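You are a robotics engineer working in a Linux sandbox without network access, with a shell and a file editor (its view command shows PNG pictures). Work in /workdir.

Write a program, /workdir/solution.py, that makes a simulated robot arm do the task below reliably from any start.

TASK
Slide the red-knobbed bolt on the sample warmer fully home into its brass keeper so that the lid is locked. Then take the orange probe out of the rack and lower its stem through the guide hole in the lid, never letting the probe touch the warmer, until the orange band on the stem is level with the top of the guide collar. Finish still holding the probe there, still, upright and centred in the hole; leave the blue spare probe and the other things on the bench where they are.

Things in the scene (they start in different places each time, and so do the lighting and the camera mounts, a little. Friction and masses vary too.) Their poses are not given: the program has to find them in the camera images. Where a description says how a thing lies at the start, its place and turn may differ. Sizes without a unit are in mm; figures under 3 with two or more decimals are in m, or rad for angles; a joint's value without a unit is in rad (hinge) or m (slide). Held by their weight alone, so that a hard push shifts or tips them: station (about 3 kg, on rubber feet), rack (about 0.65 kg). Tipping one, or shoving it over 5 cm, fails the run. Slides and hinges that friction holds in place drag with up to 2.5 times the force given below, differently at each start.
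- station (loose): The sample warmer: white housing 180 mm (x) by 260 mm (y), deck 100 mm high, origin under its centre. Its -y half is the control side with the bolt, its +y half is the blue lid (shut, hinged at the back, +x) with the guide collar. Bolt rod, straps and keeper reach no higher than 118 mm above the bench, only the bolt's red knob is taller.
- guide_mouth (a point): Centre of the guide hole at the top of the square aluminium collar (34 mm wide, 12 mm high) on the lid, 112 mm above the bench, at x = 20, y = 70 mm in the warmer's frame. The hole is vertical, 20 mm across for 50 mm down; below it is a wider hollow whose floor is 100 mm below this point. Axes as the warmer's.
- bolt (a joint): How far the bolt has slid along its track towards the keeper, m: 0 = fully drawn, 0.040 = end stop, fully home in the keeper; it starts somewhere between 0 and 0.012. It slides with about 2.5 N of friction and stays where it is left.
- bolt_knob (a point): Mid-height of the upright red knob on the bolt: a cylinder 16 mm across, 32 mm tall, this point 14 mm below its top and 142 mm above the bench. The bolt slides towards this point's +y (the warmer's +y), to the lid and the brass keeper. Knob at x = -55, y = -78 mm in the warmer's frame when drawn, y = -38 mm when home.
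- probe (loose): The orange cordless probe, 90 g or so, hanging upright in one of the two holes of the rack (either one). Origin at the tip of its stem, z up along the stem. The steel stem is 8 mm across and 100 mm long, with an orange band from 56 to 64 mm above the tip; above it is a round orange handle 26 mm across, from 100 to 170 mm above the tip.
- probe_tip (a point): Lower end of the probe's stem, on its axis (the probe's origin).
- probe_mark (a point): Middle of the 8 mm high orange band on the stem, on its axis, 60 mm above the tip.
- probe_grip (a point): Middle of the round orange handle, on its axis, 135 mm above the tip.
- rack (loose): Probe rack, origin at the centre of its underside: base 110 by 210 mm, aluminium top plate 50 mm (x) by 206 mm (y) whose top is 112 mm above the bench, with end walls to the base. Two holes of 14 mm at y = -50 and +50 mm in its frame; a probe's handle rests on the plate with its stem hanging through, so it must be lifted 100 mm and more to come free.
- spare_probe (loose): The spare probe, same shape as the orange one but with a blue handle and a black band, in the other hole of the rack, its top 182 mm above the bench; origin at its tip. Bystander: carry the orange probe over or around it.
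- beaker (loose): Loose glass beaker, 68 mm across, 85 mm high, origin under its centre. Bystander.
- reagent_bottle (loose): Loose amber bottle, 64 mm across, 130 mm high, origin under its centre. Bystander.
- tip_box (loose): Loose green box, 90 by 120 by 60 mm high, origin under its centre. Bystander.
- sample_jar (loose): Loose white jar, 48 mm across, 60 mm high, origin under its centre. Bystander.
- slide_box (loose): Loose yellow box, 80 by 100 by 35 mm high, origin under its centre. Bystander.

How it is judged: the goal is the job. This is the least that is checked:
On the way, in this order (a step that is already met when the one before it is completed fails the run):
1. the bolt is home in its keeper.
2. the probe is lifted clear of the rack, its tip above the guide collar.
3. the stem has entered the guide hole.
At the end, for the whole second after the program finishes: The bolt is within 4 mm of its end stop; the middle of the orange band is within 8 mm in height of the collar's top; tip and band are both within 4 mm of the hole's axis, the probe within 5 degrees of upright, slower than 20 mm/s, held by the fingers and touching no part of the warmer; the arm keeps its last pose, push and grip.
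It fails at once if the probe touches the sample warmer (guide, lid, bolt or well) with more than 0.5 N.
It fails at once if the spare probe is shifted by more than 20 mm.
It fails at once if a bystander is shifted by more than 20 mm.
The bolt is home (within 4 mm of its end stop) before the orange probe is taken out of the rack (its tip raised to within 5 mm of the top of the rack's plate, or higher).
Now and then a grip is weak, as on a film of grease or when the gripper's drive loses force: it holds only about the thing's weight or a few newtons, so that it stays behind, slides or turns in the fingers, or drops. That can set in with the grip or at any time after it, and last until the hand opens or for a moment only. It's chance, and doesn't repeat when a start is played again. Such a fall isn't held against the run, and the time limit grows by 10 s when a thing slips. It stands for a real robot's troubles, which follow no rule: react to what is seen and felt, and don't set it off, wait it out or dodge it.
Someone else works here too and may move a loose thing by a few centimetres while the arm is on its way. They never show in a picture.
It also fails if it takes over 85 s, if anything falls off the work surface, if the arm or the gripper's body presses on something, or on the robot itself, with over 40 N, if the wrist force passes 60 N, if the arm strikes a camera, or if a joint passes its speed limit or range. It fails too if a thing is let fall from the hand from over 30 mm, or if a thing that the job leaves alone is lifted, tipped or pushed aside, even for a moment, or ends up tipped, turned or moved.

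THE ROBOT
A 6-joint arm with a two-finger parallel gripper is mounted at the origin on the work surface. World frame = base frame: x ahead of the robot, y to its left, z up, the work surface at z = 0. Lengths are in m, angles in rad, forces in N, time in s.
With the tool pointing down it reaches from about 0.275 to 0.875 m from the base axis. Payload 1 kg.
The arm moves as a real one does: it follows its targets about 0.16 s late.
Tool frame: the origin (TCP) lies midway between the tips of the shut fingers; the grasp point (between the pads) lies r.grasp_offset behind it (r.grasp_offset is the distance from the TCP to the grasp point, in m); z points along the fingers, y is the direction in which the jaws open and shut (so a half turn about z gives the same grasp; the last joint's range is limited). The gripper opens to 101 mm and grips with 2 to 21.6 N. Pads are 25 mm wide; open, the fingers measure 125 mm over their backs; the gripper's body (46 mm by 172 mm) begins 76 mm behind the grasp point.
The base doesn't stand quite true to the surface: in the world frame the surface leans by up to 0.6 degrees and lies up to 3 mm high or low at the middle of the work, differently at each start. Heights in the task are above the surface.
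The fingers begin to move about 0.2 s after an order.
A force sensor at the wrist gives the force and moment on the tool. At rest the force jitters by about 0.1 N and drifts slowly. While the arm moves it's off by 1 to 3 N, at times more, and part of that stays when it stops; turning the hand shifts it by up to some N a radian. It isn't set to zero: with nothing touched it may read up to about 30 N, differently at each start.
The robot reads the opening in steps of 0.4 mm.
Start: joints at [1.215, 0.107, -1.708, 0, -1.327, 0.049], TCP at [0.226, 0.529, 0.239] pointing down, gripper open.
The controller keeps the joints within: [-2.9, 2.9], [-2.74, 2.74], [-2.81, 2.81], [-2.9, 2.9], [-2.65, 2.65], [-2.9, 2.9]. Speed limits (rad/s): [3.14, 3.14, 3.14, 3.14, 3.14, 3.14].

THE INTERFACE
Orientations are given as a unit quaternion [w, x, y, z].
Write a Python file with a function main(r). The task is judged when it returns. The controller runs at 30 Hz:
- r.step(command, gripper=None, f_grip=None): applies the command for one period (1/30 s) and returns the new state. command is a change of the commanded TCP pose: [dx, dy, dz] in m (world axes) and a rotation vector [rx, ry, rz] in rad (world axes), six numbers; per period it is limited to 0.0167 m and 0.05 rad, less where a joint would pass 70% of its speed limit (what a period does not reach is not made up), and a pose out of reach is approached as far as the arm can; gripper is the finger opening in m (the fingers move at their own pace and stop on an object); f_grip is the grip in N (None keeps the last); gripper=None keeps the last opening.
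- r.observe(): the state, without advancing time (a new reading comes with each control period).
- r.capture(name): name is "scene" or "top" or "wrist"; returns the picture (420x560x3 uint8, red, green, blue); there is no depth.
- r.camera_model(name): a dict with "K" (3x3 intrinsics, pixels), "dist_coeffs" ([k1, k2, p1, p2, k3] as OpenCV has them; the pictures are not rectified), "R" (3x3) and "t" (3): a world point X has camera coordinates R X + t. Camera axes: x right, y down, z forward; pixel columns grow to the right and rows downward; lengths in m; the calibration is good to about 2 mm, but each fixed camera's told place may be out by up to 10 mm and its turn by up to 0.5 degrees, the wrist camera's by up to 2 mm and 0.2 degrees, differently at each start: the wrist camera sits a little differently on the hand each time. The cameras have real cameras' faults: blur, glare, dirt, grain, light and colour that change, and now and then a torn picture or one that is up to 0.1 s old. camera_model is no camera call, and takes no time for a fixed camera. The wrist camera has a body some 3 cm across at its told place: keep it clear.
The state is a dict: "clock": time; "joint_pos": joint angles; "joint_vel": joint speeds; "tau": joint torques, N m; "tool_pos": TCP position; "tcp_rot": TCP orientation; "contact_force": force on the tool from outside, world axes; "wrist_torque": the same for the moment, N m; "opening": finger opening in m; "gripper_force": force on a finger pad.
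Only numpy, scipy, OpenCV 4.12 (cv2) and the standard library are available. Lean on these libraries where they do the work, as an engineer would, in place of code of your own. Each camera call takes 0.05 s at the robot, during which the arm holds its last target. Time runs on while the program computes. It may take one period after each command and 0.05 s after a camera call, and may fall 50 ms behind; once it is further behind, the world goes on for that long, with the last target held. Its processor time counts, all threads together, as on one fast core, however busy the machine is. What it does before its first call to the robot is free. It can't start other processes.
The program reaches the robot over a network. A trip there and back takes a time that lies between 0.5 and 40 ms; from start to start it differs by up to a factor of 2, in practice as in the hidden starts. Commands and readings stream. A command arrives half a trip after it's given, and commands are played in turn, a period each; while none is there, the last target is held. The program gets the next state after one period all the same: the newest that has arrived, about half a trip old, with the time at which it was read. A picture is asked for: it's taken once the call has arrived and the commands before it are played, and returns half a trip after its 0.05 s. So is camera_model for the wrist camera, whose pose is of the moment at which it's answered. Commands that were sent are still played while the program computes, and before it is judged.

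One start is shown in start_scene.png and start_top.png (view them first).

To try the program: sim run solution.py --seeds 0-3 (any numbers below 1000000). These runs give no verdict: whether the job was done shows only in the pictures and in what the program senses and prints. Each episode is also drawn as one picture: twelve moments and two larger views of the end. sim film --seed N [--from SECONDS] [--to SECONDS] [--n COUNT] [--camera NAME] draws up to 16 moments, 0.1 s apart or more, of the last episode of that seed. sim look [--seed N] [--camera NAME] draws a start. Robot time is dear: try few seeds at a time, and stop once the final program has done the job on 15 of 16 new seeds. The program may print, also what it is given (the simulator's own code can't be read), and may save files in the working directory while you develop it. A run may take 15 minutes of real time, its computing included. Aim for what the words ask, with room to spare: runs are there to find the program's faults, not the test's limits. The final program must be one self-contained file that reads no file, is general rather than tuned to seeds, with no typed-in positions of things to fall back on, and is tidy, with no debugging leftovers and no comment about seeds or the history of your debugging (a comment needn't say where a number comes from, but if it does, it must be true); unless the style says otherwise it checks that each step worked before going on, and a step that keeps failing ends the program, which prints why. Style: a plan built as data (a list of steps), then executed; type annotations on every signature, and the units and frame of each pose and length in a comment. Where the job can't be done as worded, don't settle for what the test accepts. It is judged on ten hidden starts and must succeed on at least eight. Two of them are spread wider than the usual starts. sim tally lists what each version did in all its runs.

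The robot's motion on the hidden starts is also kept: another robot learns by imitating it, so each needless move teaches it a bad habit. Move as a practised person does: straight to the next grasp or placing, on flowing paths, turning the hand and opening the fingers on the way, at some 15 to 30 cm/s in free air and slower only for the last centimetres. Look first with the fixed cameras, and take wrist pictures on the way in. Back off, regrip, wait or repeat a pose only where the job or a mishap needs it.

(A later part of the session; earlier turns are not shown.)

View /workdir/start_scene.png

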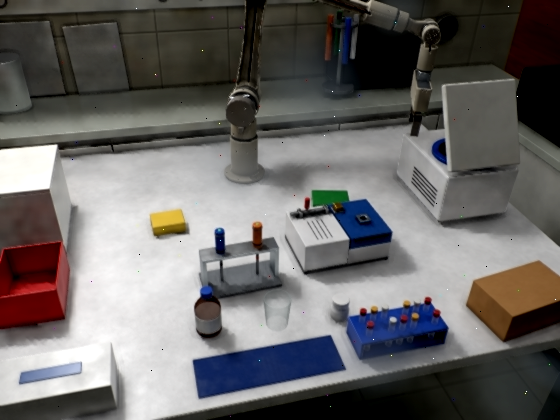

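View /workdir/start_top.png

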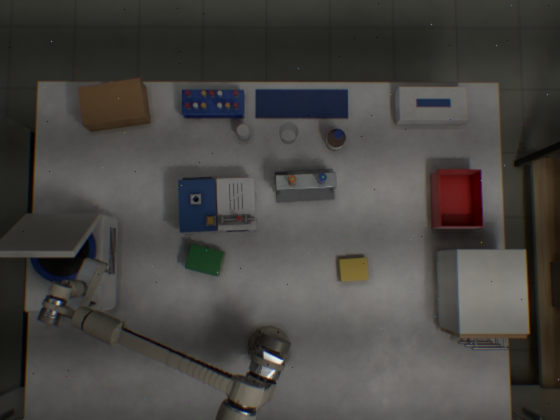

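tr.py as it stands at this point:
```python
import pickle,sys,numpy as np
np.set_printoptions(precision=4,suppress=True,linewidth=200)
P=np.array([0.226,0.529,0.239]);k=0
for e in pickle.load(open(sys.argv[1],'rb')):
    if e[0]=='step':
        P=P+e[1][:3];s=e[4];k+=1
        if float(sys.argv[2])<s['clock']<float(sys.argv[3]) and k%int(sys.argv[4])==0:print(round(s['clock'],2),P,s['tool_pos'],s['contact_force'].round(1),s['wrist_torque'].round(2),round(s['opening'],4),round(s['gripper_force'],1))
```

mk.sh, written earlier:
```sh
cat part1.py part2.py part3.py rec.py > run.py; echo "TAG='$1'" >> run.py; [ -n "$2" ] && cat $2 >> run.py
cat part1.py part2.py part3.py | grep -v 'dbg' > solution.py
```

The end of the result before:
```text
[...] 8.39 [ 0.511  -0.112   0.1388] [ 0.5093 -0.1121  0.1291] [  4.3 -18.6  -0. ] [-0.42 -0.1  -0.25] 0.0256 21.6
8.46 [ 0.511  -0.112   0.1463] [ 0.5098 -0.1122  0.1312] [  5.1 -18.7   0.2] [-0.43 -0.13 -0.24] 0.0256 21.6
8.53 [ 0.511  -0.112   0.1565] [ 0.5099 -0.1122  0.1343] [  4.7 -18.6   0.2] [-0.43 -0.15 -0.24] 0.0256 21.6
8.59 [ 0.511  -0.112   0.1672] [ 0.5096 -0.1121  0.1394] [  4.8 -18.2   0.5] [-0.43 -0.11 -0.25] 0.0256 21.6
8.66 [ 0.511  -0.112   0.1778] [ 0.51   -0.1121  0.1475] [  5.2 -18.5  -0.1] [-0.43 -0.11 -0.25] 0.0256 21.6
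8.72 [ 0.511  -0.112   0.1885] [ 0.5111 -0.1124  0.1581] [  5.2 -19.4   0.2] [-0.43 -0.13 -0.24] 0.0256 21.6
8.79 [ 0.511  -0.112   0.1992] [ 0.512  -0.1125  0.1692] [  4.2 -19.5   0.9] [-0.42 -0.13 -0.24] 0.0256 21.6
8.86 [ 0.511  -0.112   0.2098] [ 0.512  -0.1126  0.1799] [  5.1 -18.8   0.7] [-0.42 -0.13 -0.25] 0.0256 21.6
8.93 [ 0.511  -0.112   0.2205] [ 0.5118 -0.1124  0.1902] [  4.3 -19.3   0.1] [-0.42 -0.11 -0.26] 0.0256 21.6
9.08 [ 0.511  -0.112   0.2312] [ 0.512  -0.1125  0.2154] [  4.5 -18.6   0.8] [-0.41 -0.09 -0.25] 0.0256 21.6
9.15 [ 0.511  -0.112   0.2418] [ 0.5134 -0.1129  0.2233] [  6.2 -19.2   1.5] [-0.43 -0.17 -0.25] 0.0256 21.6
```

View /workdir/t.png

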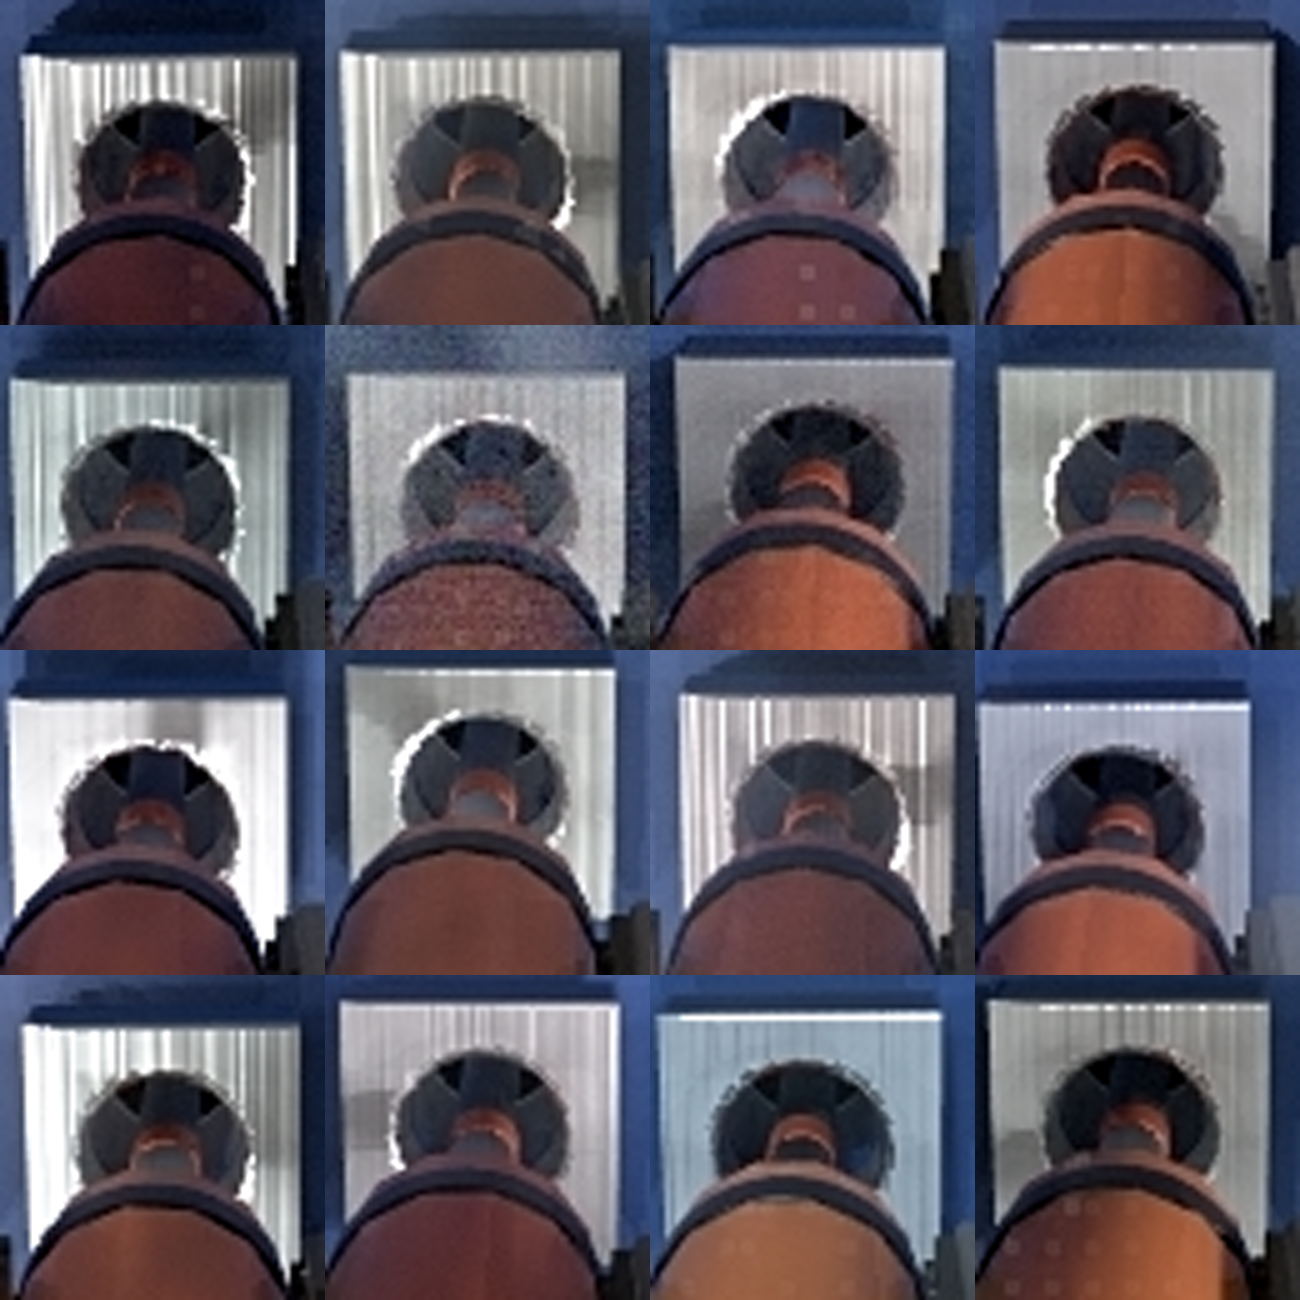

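```bash
cd /workdir; cat > inj.py <<'E'

_lift=Job.lift_probe; _st=_Rec.step; F={'n':0,'fake':None,'ticks':0}
def _step(s,c,gripper=None,f_grip=None):
    if F['fake'] in('open',): gripper=0.03
    o=dict(_st(s,c,gripper,f_grip))
    if F['n']==1:
        F['ticks']+=1
        if MODE==1: F['fake']='open' if o['tool_pos'][2]<.175 and F['ticks']<40 and F['fake'] else None
        if MODE in(2,3) and F['ticks']==25: o['gripper_force']=8.
        if MODE==4 and F['ticks']>60 and o['tool_pos'][2]<.215 and 't' not in F: F['fake']='open';F['t']=F['ticks']
        if MODE==5 and F['ticks']==45: F['fake']='open';F['t']=F['ticks']
        if 't' in F and F['ticks']>F['t']+8: F['fake']=None
    if MODE==1 and F['fake']: o['opening']=.0256;o['gripper_force']=21.6
    return o
_Rec.step=_step
def lift(job):
    a=job.arm
    if F['n']==0 and MODE in(2,3):
        a.opening=.03;a.wait(.4);a.move(a.target.shifted((.026 if MODE==2 else .016)*UP),.03);a.settle();a.opening=0.;a.wait(.5)
        a.move(a.target.shifted(.118*UP),.1,.1);F['n']=1;return
    F['n']+=1
    if F['n']==1 and MODE==1: F['fake']='open';a.wait(.2)
    _lift(job)
PLAN[5]=Step(PLAN[5].name,lift,REGRIP)
E
for m in 1 2 3 4 5; do sh mk.sh i$m inj.py; echo "MODE=$m" >> run.py; cp run.py inj$m.py; sim run inj$m.py --seeds $((16+m)) | sed 's/array//g;s/Hold(probe=Probe//' | grep -vE "bolt [0-9N]|printed|run$" | cut -c1-200; done
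```

```text
seed 17: ran (19.44 s, 0.17 s of it while the program computed)
  peaks (forces smoothed over 0.04 s; joint_speed as a share of its limit): {'wrist_N': 8.72, 'joint_speed': 0.25}
    0.02 survey [0.5563 0.2359 0.112 ] [ 0.3644 -0.2552  0.012 ]
    2.26 warmer None
    2.58 warmer (([0.5674, 0.2288, 0.1166]), -0.096)
    3.02 warmer (([0.5681, 0.2277, 0.1183]), -0.097)
    3.71 warmer (([0.5686, 0.2275, 0.1183]), -0.098)
    4.71 push 5.7577 6.9277 0.038
    4.98 warmer (([0.5685, 0.2279, 0.1172]), -0.098)
    6.93 probe [ 0.3768 -0.2617  0.012 ]
    7.28 probe [ 0.3766 -0.2622  0.012 ]
    8.20 probe [ 0.3761 -0.2636  0.012 ]
    8.98 probe [ 0.3765 -0.2624  0.012 ]
    'lift it out' failed: the probe has left the fingers
    11.64 probe [ 0.3762 -0.2629  0.012 ]
    12.43 probe [ 0.3766 -0.2616  0.012 ]
    13.38 held (tip=([ 0.0005, -0.0021,  0.1157]), axis=([-0.0003,  0.0045, -1.    ])), moved=False, band_seen=True)
    15.62 held (tip=([ 0.001 , -0.0028,  0.1155]), axis=([-0.0021,  0.0087, -1.    ])), moved=False, band_seen=True)
    15.62 warmer (([0.5665, 0.2278, 0.1158]), -0.094)
    16.37 held (tip=([ 0.0008, -0.0024,  0.1154]), axis=([-0.0012,  0.0066, -1.    ])), moved=False, band_seen=True)
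    16.37 warmer (([0.5672, 0.2279, 0.1166]), -0.096)
    18.05 held (tip=([ 0.0012, -0.0024,  0.115 ]), axis=([-0.0018,  0.0066, -1.    ])), moved=False, band_seen=True)
    18.05 warmer (([0.5681, 0.2277, 0.1178]), -0.096)
    18.05 final [-0.0012 -0.0003 -0.0613] [-0.0011 -0.0002 -0.0013]
    Done: the bolt is home and the probe is held in the guide.
    /workdir/d/i1_4835.pkl
seed 17 drawn, picture: /workdir/pics/film_23_17.png
seed 18: ran (26.52 s, 0.19 s of it while the program computed)
  peaks (forces smoothed over 0.04 s; joint_speed as a share of its limit): {'wrist_N': 8.33, 'joint_speed': 0.28}; upsets: ['station was moved 35 mm at 2.4 s']
    0.02 survey [0.5503 0.2376 0.112 ] [ 0.5202 -0.1441  0.012 ]
    2.11 warmer (([0.5458, 0.2309, 0.1149]), -0.29)
    2.42 warmer (([0.5462, 0.2301, 0.117 ]), -0.294)
    3.16 warmer None
    4.09 push 2.5 0.0 0.0425
    4.40 warmer (([0.5775, 0.2458, 0.1173]), -0.296)
    'push the bolt home' failed: the bolt did not reach its end stop
    4.67 warmer (([0.5781, 0.246 , 0.1172]), -0.298)
    5.09 warmer (([0.5774, 0.2455, 0.1165]), -0.297)
    5.81 warmer (([0.5775, 0.2461, 0.1171]), -0.297)
    6.64 push 4.5087 5.8488 0.0383
    6.92 warmer (([0.5772, 0.2454, 0.1181]), -0.295)
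    8.57 probe [ 0.5133 -0.1524  0.012 ]
    8.89 probe [ 0.5134 -0.1507  0.012 ]
    9.84 probe [ 0.5121 -0.1504  0.012 ]
    10.62 probe [ 0.5124 -0.1494  0.012 ]
    14.71 held (tip=([-0.0005, -0.0011,  0.1424]), axis=([ 0.0043,  0.0001, -1.    ])), moved=True, band_seen=False)
    14.78 held (tip=([-0.0004, -0.0011,  0.1421]), axis=([ 0.0044,  0.0001, -1.    ])), moved=False, band_seen=False)
    'carry it to the guide' failed: the probe is sliding out of the fingers
    14.93 held (tip=([-0.0003, -0.001 ,  0.1419]), axis=([ 0.0044,  0.0001, -1.    ])), moved=False, band_seen=False)
    19.32 probe [ 0.5122 -0.1497  0.012 ]
    20.09 probe [ 0.5127 -0.1488  0.012 ]
    21.03 held (tip=([ 0.0032, -0.0015,  0.113 ]), axis=([-0.0066,  0.0034, -1.    ])), moved=False, band_seen=True)
    22.77 held (tip=([ 0.0038, -0.0014,  0.1123]), axis=([-0.0063,  0.0035, -1.    ])), moved=False, band_seen=False)
    22.77 warmer (([0.5752, 0.2458, 0.1158]), -0.296)
    23.52 held (tip=([ 0.0035, -0.0013,  0.1123]), axis=([-0.0047,  0.0034, -1.    ])), moved=False, band_seen=True)
    23.52 warmer (([0.5762, 0.2457, 0.1194]), -0.298)
    25.12 held (tip=([ 0.0039, -0.0011,  0.1117]), axis=([-0.0044,  0.0024, -1.    ])), moved=False, band_seen=True)
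    25.12 warmer (([0.5767, 0.2456, 0.1188]), -0.297)
    25.12 final [-0.0006 -0.0008 -0.0591] [-0.0005 -0.0007  0.0009]
    Done: the bolt is home and the probe is held in the guide.
    /workdir/d/i2_6988.pkl
seed 18 drawn, picture: /workdir/pics/film_24_18.png
seed 19: ran (17.92 s, 0.17 s of it while the program computed)
  peaks (forces smoothed over 0.04 s; joint_speed as a share of its limit): {'wrist_N': 8.85, 'joint_speed': 0.29}
    0.02 survey [0.5083 0.3576 0.112 ] [ 0.5037 -0.2849  0.012 ]
    1.70 warmer None
    2.02 warmer (([0.5019, 0.3457, 0.115 ]), -0.315)
    2.77 warmer (([0.5032, 0.3453, 0.1153]), -0.312)
    3.67 push 4.8984 6.5879 0.0376
    3.95 warmer (([0.5029, 0.3446, 0.1161]), -0.314)
    6.43 probe [ 0.491 -0.293  0.012]
    6.78 probe [ 0.4916 -0.2934  0.012 ]
    7.73 probe [ 0.4914 -0.2953  0.012 ]
    8.52 probe [ 0.4923 -0.2936  0.012 ]
    12.30 held (tip=([ 0.0008, -0.002 ,  0.1322]), axis=([-0.0034, -0.0001, -1.    ])), moved=True, band_seen=False)
    12.38 held (tip=([ 0.0003, -0.0032,  0.133 ]), axis=([-0.0031,  0.0062, -1.    ])), moved=False, band_seen=True)
    14.22 held (tip=([ 0.0002, -0.0031,  0.1331]), axis=([-0.0031,  0.0062, -1.    ])), moved=False, band_seen=False)
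    14.22 warmer (([0.502 , 0.3454, 0.1144]), -0.311)
    14.94 held (tip=([ 0.0002, -0.0031,  0.1331]), axis=([-0.0031,  0.0063, -1.    ])), moved=False, band_seen=False)
    14.94 warmer (([0.503 , 0.345 , 0.1189]), -0.311)
    16.52 held (tip=([ 0.0001, -0.0031,  0.1332]), axis=([-0.0031,  0.0063, -1.    ])), moved=False, band_seen=False)
    16.52 warmer (([0.5029, 0.3455, 0.1177]), -0.316)
    16.52 final [-0.0001 -0.0011 -0.0591] [-0.0001 -0.001   0.0009]
    Done: the bolt is home and the probe is held in the guide.
    /workdir/d/i3_8218.pkl
seed 19 drawn, picture: /workdir/pics/film_25_19.png
seed 20: ran (21.47 s, 0.21 s of it while the program computed)
  peaks (forces smoothed over 0.04 s; joint_speed as a share of its limit): {'wrist_N': 7.83, 'joint_speed': 0.21}; upsets: ['station was moved 26 mm at 2.4 s']
    0.02 survey [0.604 0.136 0.112] [ 0.4181 -0.374   0.012 ]
    2.69 warmer None
    3.01 warmer (([0.5829, 0.1618, 0.1135]), 0.013)
    3.01 bolt -0.0004
    3.56 warmer (([0.5835, 0.1612, 0.1147]), 0.013)
    3.56 bolt -0.0001
    4.23 warmer (([0.5836, 0.161 , 0.1152]), 0.015)
    5.17 push 4.6354 5.6738 0.0392
    5.45 warmer (([0.5835, 0.1607, 0.115 ]), 0.019)
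    7.50 probe None
    7.81 probe [ 0.4166 -0.3521  0.012 ]
    8.26 probe [ 0.4163 -0.3536  0.012 ]
    9.21 probe [ 0.4152 -0.3539  0.012 ]
    9.98 probe [ 0.4152 -0.3526  0.012 ]
    10.93 held (tip=([ 0.0029, -0.0012,  0.1133]), axis=([-0.0065, -0.0003, -1.    ])), moved=False, band_seen=True)
    13.22 held (tip=([ 0.0031, -0.0016,  0.1133]), axis=([-0.0075,  0.0018, -1.    ])), moved=False, band_seen=True)
    13.22 warmer (([0.5822, 0.1632, 0.1127]), 0.019)
    13.96 held (tip=([ 0.0032, -0.0012,  0.1131]), axis=([-0.0072, -0.0003, -1.    ])), moved=False, band_seen=True)
    13.96 warmer (([0.5827, 0.161 , 0.1172]), 0.012)
    15.04 held (tip=([ 0.0035, -0.0007,  0.1151]), axis=([-0.0086, -0.0034, -1.    ])), moved=True, band_seen=True)
    15.12 held (tip=([ 0.0037, -0.0004,  0.1587]), axis=([-0.0088, -0.0034, -1.    ])), moved=True, band_seen=False)
    'lower it to the band' failed: the probe has left the fingers
    16.44 probe [0.5871 0.16   0.0172]
    17.23 probe [0.5858 0.1609 0.0172]
    20.07 held (tip=([-0.003 , -0.0006,  0.1176]), axis=([ 0.0036, -0.0032, -1.    ])), moved=False, band_seen=True)
    20.07 warmer (([0.5831, 0.1605, 0.1163]), 0.01)
    20.07 final [-0.0019 -0.     -0.0613] [-0.0017  0.0001 -0.0013]
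    Done: the bolt is home and the probe is held in the guide.
    /workdir/d/i4_2694.pkl
seed 20 drawn, picture: /workdir/pics/film_26_20.png
seed 21: ran (12.75 s, 0.09 s of it while the program computed)
  peaks (forces smoothed over 0.04 s; joint_speed as a share of its limit): {'wrist_N': 7.04, 'joint_speed': 0.24}
    0.02 survey [0.7063 0.2076 0.112 ] [ 0.5702 -0.2299  0.012 ]
    2.54 warmer (([0.6918, 0.1949, 0.1098]), -0.293)
    2.89 warmer (([0.6913, 0.1952, 0.11  ]), -0.29)
    3.58 warmer (([0.6915, 0.1949, 0.1127]), -0.294)
    4.47 push 3.0835 4.2515 0.0385
    4.76 warmer (([0.6916, 0.195 , 0.1118]), -0.293)
    6.51 probe [ 0.555  -0.2389  0.012 ]
    6.86 probe [ 0.5551 -0.2371  0.012 ]
    7.81 probe [ 0.5544 -0.237   0.012 ]
    8.59 probe [ 0.5548 -0.2356  0.012 ]
    9.54 held (tip=([ 0.0004, -0.001 ,  0.1154]), axis=([ 0.    , -0.0029, -1.    ])), moved=False, band_seen=True)
    10.49 held (tip=([ 0.0004, -0.0008,  0.1172]), axis=([ 0.0002, -0.004 , -1.    ])), moved=True, band_seen=True)
    10.57 held (tip=([ 0.0001, -0.0026,  0.1374]), axis=([ 0.0031, -0.0042, -1.    ])), moved=True, band_seen=False)
    'carry it to the guide' failed: the probe is sliding out of the fingers
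    Stopped: the probe has fallen and hangs in neither the rack nor the guide
    /workdir/d/i5_4515.pkl
seed 21 drawn, picture: /workdir/pics/film_27_21.png
```

View /workdir/pics/film_27_21.png

```bash
cd /workdir; python3 - <<'E'
import pickle,numpy as np,cv2
C=lambda f:[e[2][...,::-1] for e in pickle.load(open(f,'rb')) if e[0]=='cap' and e[1]=='wrist']
a,b,c,d=C('d/i2_6988.pkl'),C('d/i3_8218.pkl'),C('d/i4_2694.pkl'),C('d/i1_4835.pkl')
z=lambda i:cv2.resize(i[180:264,215:327],(560,420),interpolation=cv2.INTER_CUBIC)
cv2.imwrite('t.png',np.vstack([np.hstack([a[2],b[0],d[0]]),np.hstack([z(b[-2]),z(b[-1]),z(c[-1])])]))
E
python3 tr.py d/i2_6988.pkl 15 19.3 6; python3 tr.py d/i4_2694.pkl 16.3 20 6
```

View /workdir/t.png

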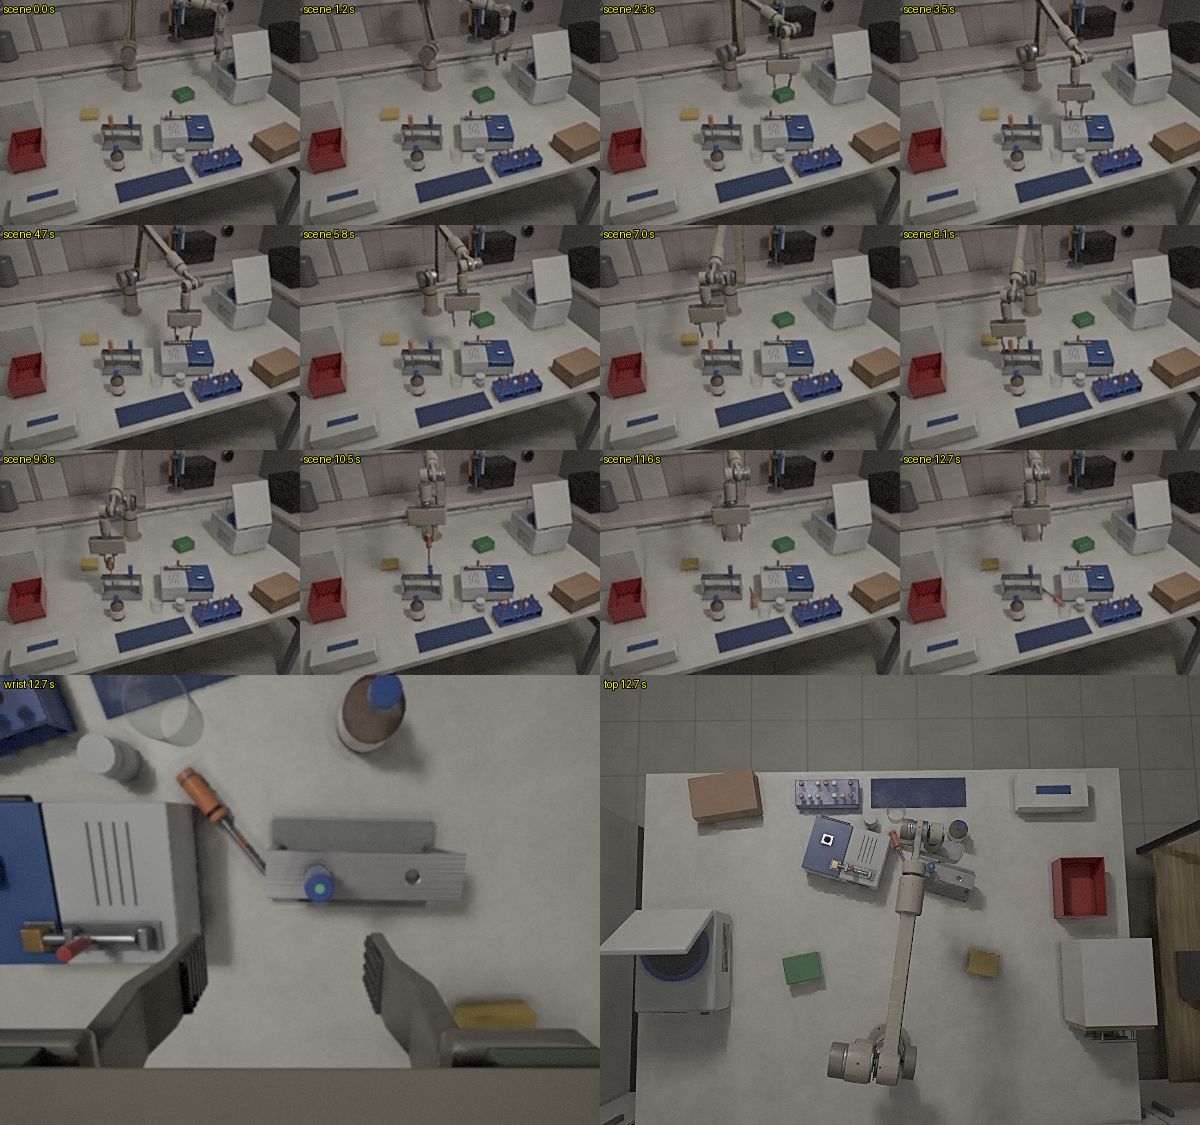

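```text
15.07 [0.5397 0.0204 0.3323] [0.54   0.0197 0.3244] [ -8.9 -17.3   0.4] [-0.01  0.05  0.51] 0.0256 21.6
15.27 [0.5372 0.0056 0.3547] [0.5396 0.0184 0.335 ] [ -8.5 -16.   -1.2] [0.05 0.05 0.5 ] 0.0256 21.6
15.47 [ 0.5304 -0.0353  0.3596] [ 0.5376 -0.0005  0.3562] [ -9.6 -16.    1.3] [0.06 0.06 0.51] 0.0256 21.6
15.67 [ 0.5218 -0.0874  0.3423] [ 0.5311 -0.044   0.3589] [ -8.6 -16.5  -0.6] [0.02 0.07 0.5 ] 0.0256 21.6
15.87 [ 0.5144 -0.1315  0.3103] [ 0.5227 -0.0944  0.34  ] [-10.1 -17.7   1.2] [-0.03  0.05  0.5 ] 0.0256 21.6
16.07 [ 0.5116 -0.149   0.2802] [ 0.5154 -0.135   0.3082] [ -8.9 -17.4   0.7] [-0.05  0.08  0.5 ] 0.0256 21.6
16.27 [ 0.5114 -0.1499  0.2719] [ 0.512  -0.1488  0.2798] [ -8.4 -16.8  -0.2] [-0.01  0.06  0.5 ] 0.0256 21.6
16.47 [ 0.5114 -0.1499  0.2696] [ 0.5124 -0.15    0.2732] [ -8.9 -17.1   0.2] [-0.    0.05  0.51] 0.0256 21.6
16.67 [ 0.5114 -0.1499  0.2556] [ 0.5128 -0.1502  0.2678] [ -9.1 -17.6   0.6] [0.01 0.05 0.51] 0.0256 21.6
16.87 [ 0.5114 -0.1499  0.2416] [ 0.5118 -0.1502  0.2529] [ -9.1 -17.6   0.1] [0.01 0.06 0.51] 0.0256 21.6
17.07 [ 0.5114 -0.1499  0.2276] [ 0.5119 -0.1503  0.2391] [ -8.4 -16.9   0. ] [0.01 0.06 0.5 ] 0.0256 21.6
17.27 [ 0.5114 -0.1499  0.2136] [ 0.5119 -0.1504  0.2252] [ -8.7 -17.6   0.1] [0.   0.05 0.51] 0.0256 21.6
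17.47 [ 0.5114 -0.1499  0.1996] [ 0.512  -0.1504  0.2113] [ -9.  -17.4  -0.2] [0.   0.06 0.49] 0.0256 21.6
17.67 [ 0.5114 -0.1499  0.1856] [ 0.512  -0.1504  0.1973] [ -9.2 -16.9   0.7] [0.01 0.05 0.5 ] 0.0256 21.6
17.87 [ 0.5114 -0.1499  0.1716] [ 0.512  -0.1504  0.1833] [ -8.8 -17.3   0.6] [0.02 0.06 0.5 ] 0.0256 21.6
18.07 [ 0.5114 -0.1499  0.1576] [ 0.512  -0.1504  0.1693] [ -8.3 -17.2   0.7] [0.01 0.05 0.51] 0.0256 21.6
18.27 [ 0.5114 -0.1499  0.1539] [ 0.5114 -0.1502  0.1561] [ -9.1 -17.9   0.2] [0.   0.06 0.5 ] 0.0256 21.6
18.47 [ 0.5114 -0.1499  0.1539] [ 0.5123 -0.1505  0.1542] [ -8.5 -17.2   0.8] [0.   0.03 0.5 ] 0.0256 21.6
18.67 [ 0.5114 -0.1499  0.1539] [ 0.5127 -0.1506  0.1546] [ -8.7 -17.2   1.6] [-0.    0.06  0.52] 0.04 0.0
18.94 [ 0.5116 -0.1498  0.1492] [ 0.5122 -0.1505  0.1539] [ -8.9 -17.1   1.2] [-0.01  0.06  0.51] 0.0692 0.0
19.14 [ 0.5124 -0.1495  0.1302] [ 0.5133 -0.1507  0.1456] [ -8.1 -17.9   1.6] [0.   0.04 0.5 ] 0.07 0.0
16.36 [0.5841 0.1609 0.1337] [0.5834 0.1599 0.1398] [22.9 -5.7  4. ] [-0.15 -0.21  0.51] 0.07 0.0
16.64 [0.5867 0.1604 0.1337] [0.5856 0.1604 0.1335] [23.7 -4.7  4.3] [-0.14 -0.21  0.51] 0.07 0.0
16.84 [0.5867 0.1604 0.1337] [0.5868 0.1601 0.1331] [23.2 -5.4  4. ] [-0.15 -0.2   0.51] 0.0512 0.0
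17.04 [0.5867 0.1604 0.1337] [0.5871 0.1599 0.1333] [23.  -5.   4.3] [-0.13 -0.18  0.51] 0.0256 21.6
17.32 [0.5863 0.1604 0.1351] [0.5871 0.1599 0.1332] [23.  -5.4  4.1] [-0.15 -0.17  0.51] 0.0256 21.6
17.52 [0.5857 0.1604 0.1381] [0.5858 0.1595 0.1333] [22.8 -5.5  2.7] [-0.16 -0.19  0.51] 0.0256 21.6
17.73 [0.5853 0.1603 0.141 ] [0.586  0.1596 0.1374] [23.2 -5.4  3. ] [-0.15 -0.21  0.51] 0.0256 21.6
17.93 [0.5849 0.1603 0.144 ] [0.5857 0.1595 0.1407] [23.5 -5.3  2.9] [-0.16 -0.21  0.51] 0.0256 21.6
18.12 [0.5846 0.1603 0.147 ] [0.5853 0.1597 0.1439] [22.9 -5.5  2.9] [-0.15 -0.21  0.51] 0.0256 21.6
18.32 [0.5843 0.1603 0.15  ] [0.585  0.1598 0.1469] [23.1 -5.5  3. ] [-0.15 -0.22  0.52] 0.0256 21.6
18.52 [0.5841 0.1603 0.153 ] [0.5847 0.1599 0.1499] [23.3 -5.5  2.9] [-0.16 -0.21  0.52] 0.0256 21.6
18.73 [0.584  0.1603 0.156 ] [0.5845 0.1599 0.1528] [22.7 -5.5  3. ] [-0.15 -0.21  0.51] 0.0256 21.6
18.93 [0.5838 0.1603 0.159 ] [0.5844 0.1599 0.1559] [23.3 -5.3  2.7] [-0.15 -0.2   0.51] 0.0256 21.6
19.12 [0.5837 0.1603 0.162 ] [0.5843 0.1598 0.1588] [23.1 -5.   2.7] [-0.16 -0.21  0.52] 0.0256 21.6
19.32 [0.5837 0.1603 0.165 ] [0.5842 0.1599 0.1619] [23.5 -5.4  3.1] [-0.15 -0.2   0.52] 0.0256 21.6
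19.52 [0.5836 0.1603 0.168 ] [0.5841 0.1599 0.1648] [23.1 -5.1  3. ] [-0.14 -0.21  0.51] 0.0256 21.6
19.73 [0.5836 0.1603 0.171 ] [0.5841 0.1598 0.1679] [23.4 -5.   2.8] [-0.16 -0.21  0.52] 0.0256 21.6
19.93 [0.5836 0.1603 0.1732] [0.5841 0.1598 0.1709] [23.3 -4.8  3. ] [-0.14 -0.2   0.52] 0.0256 21.6
```

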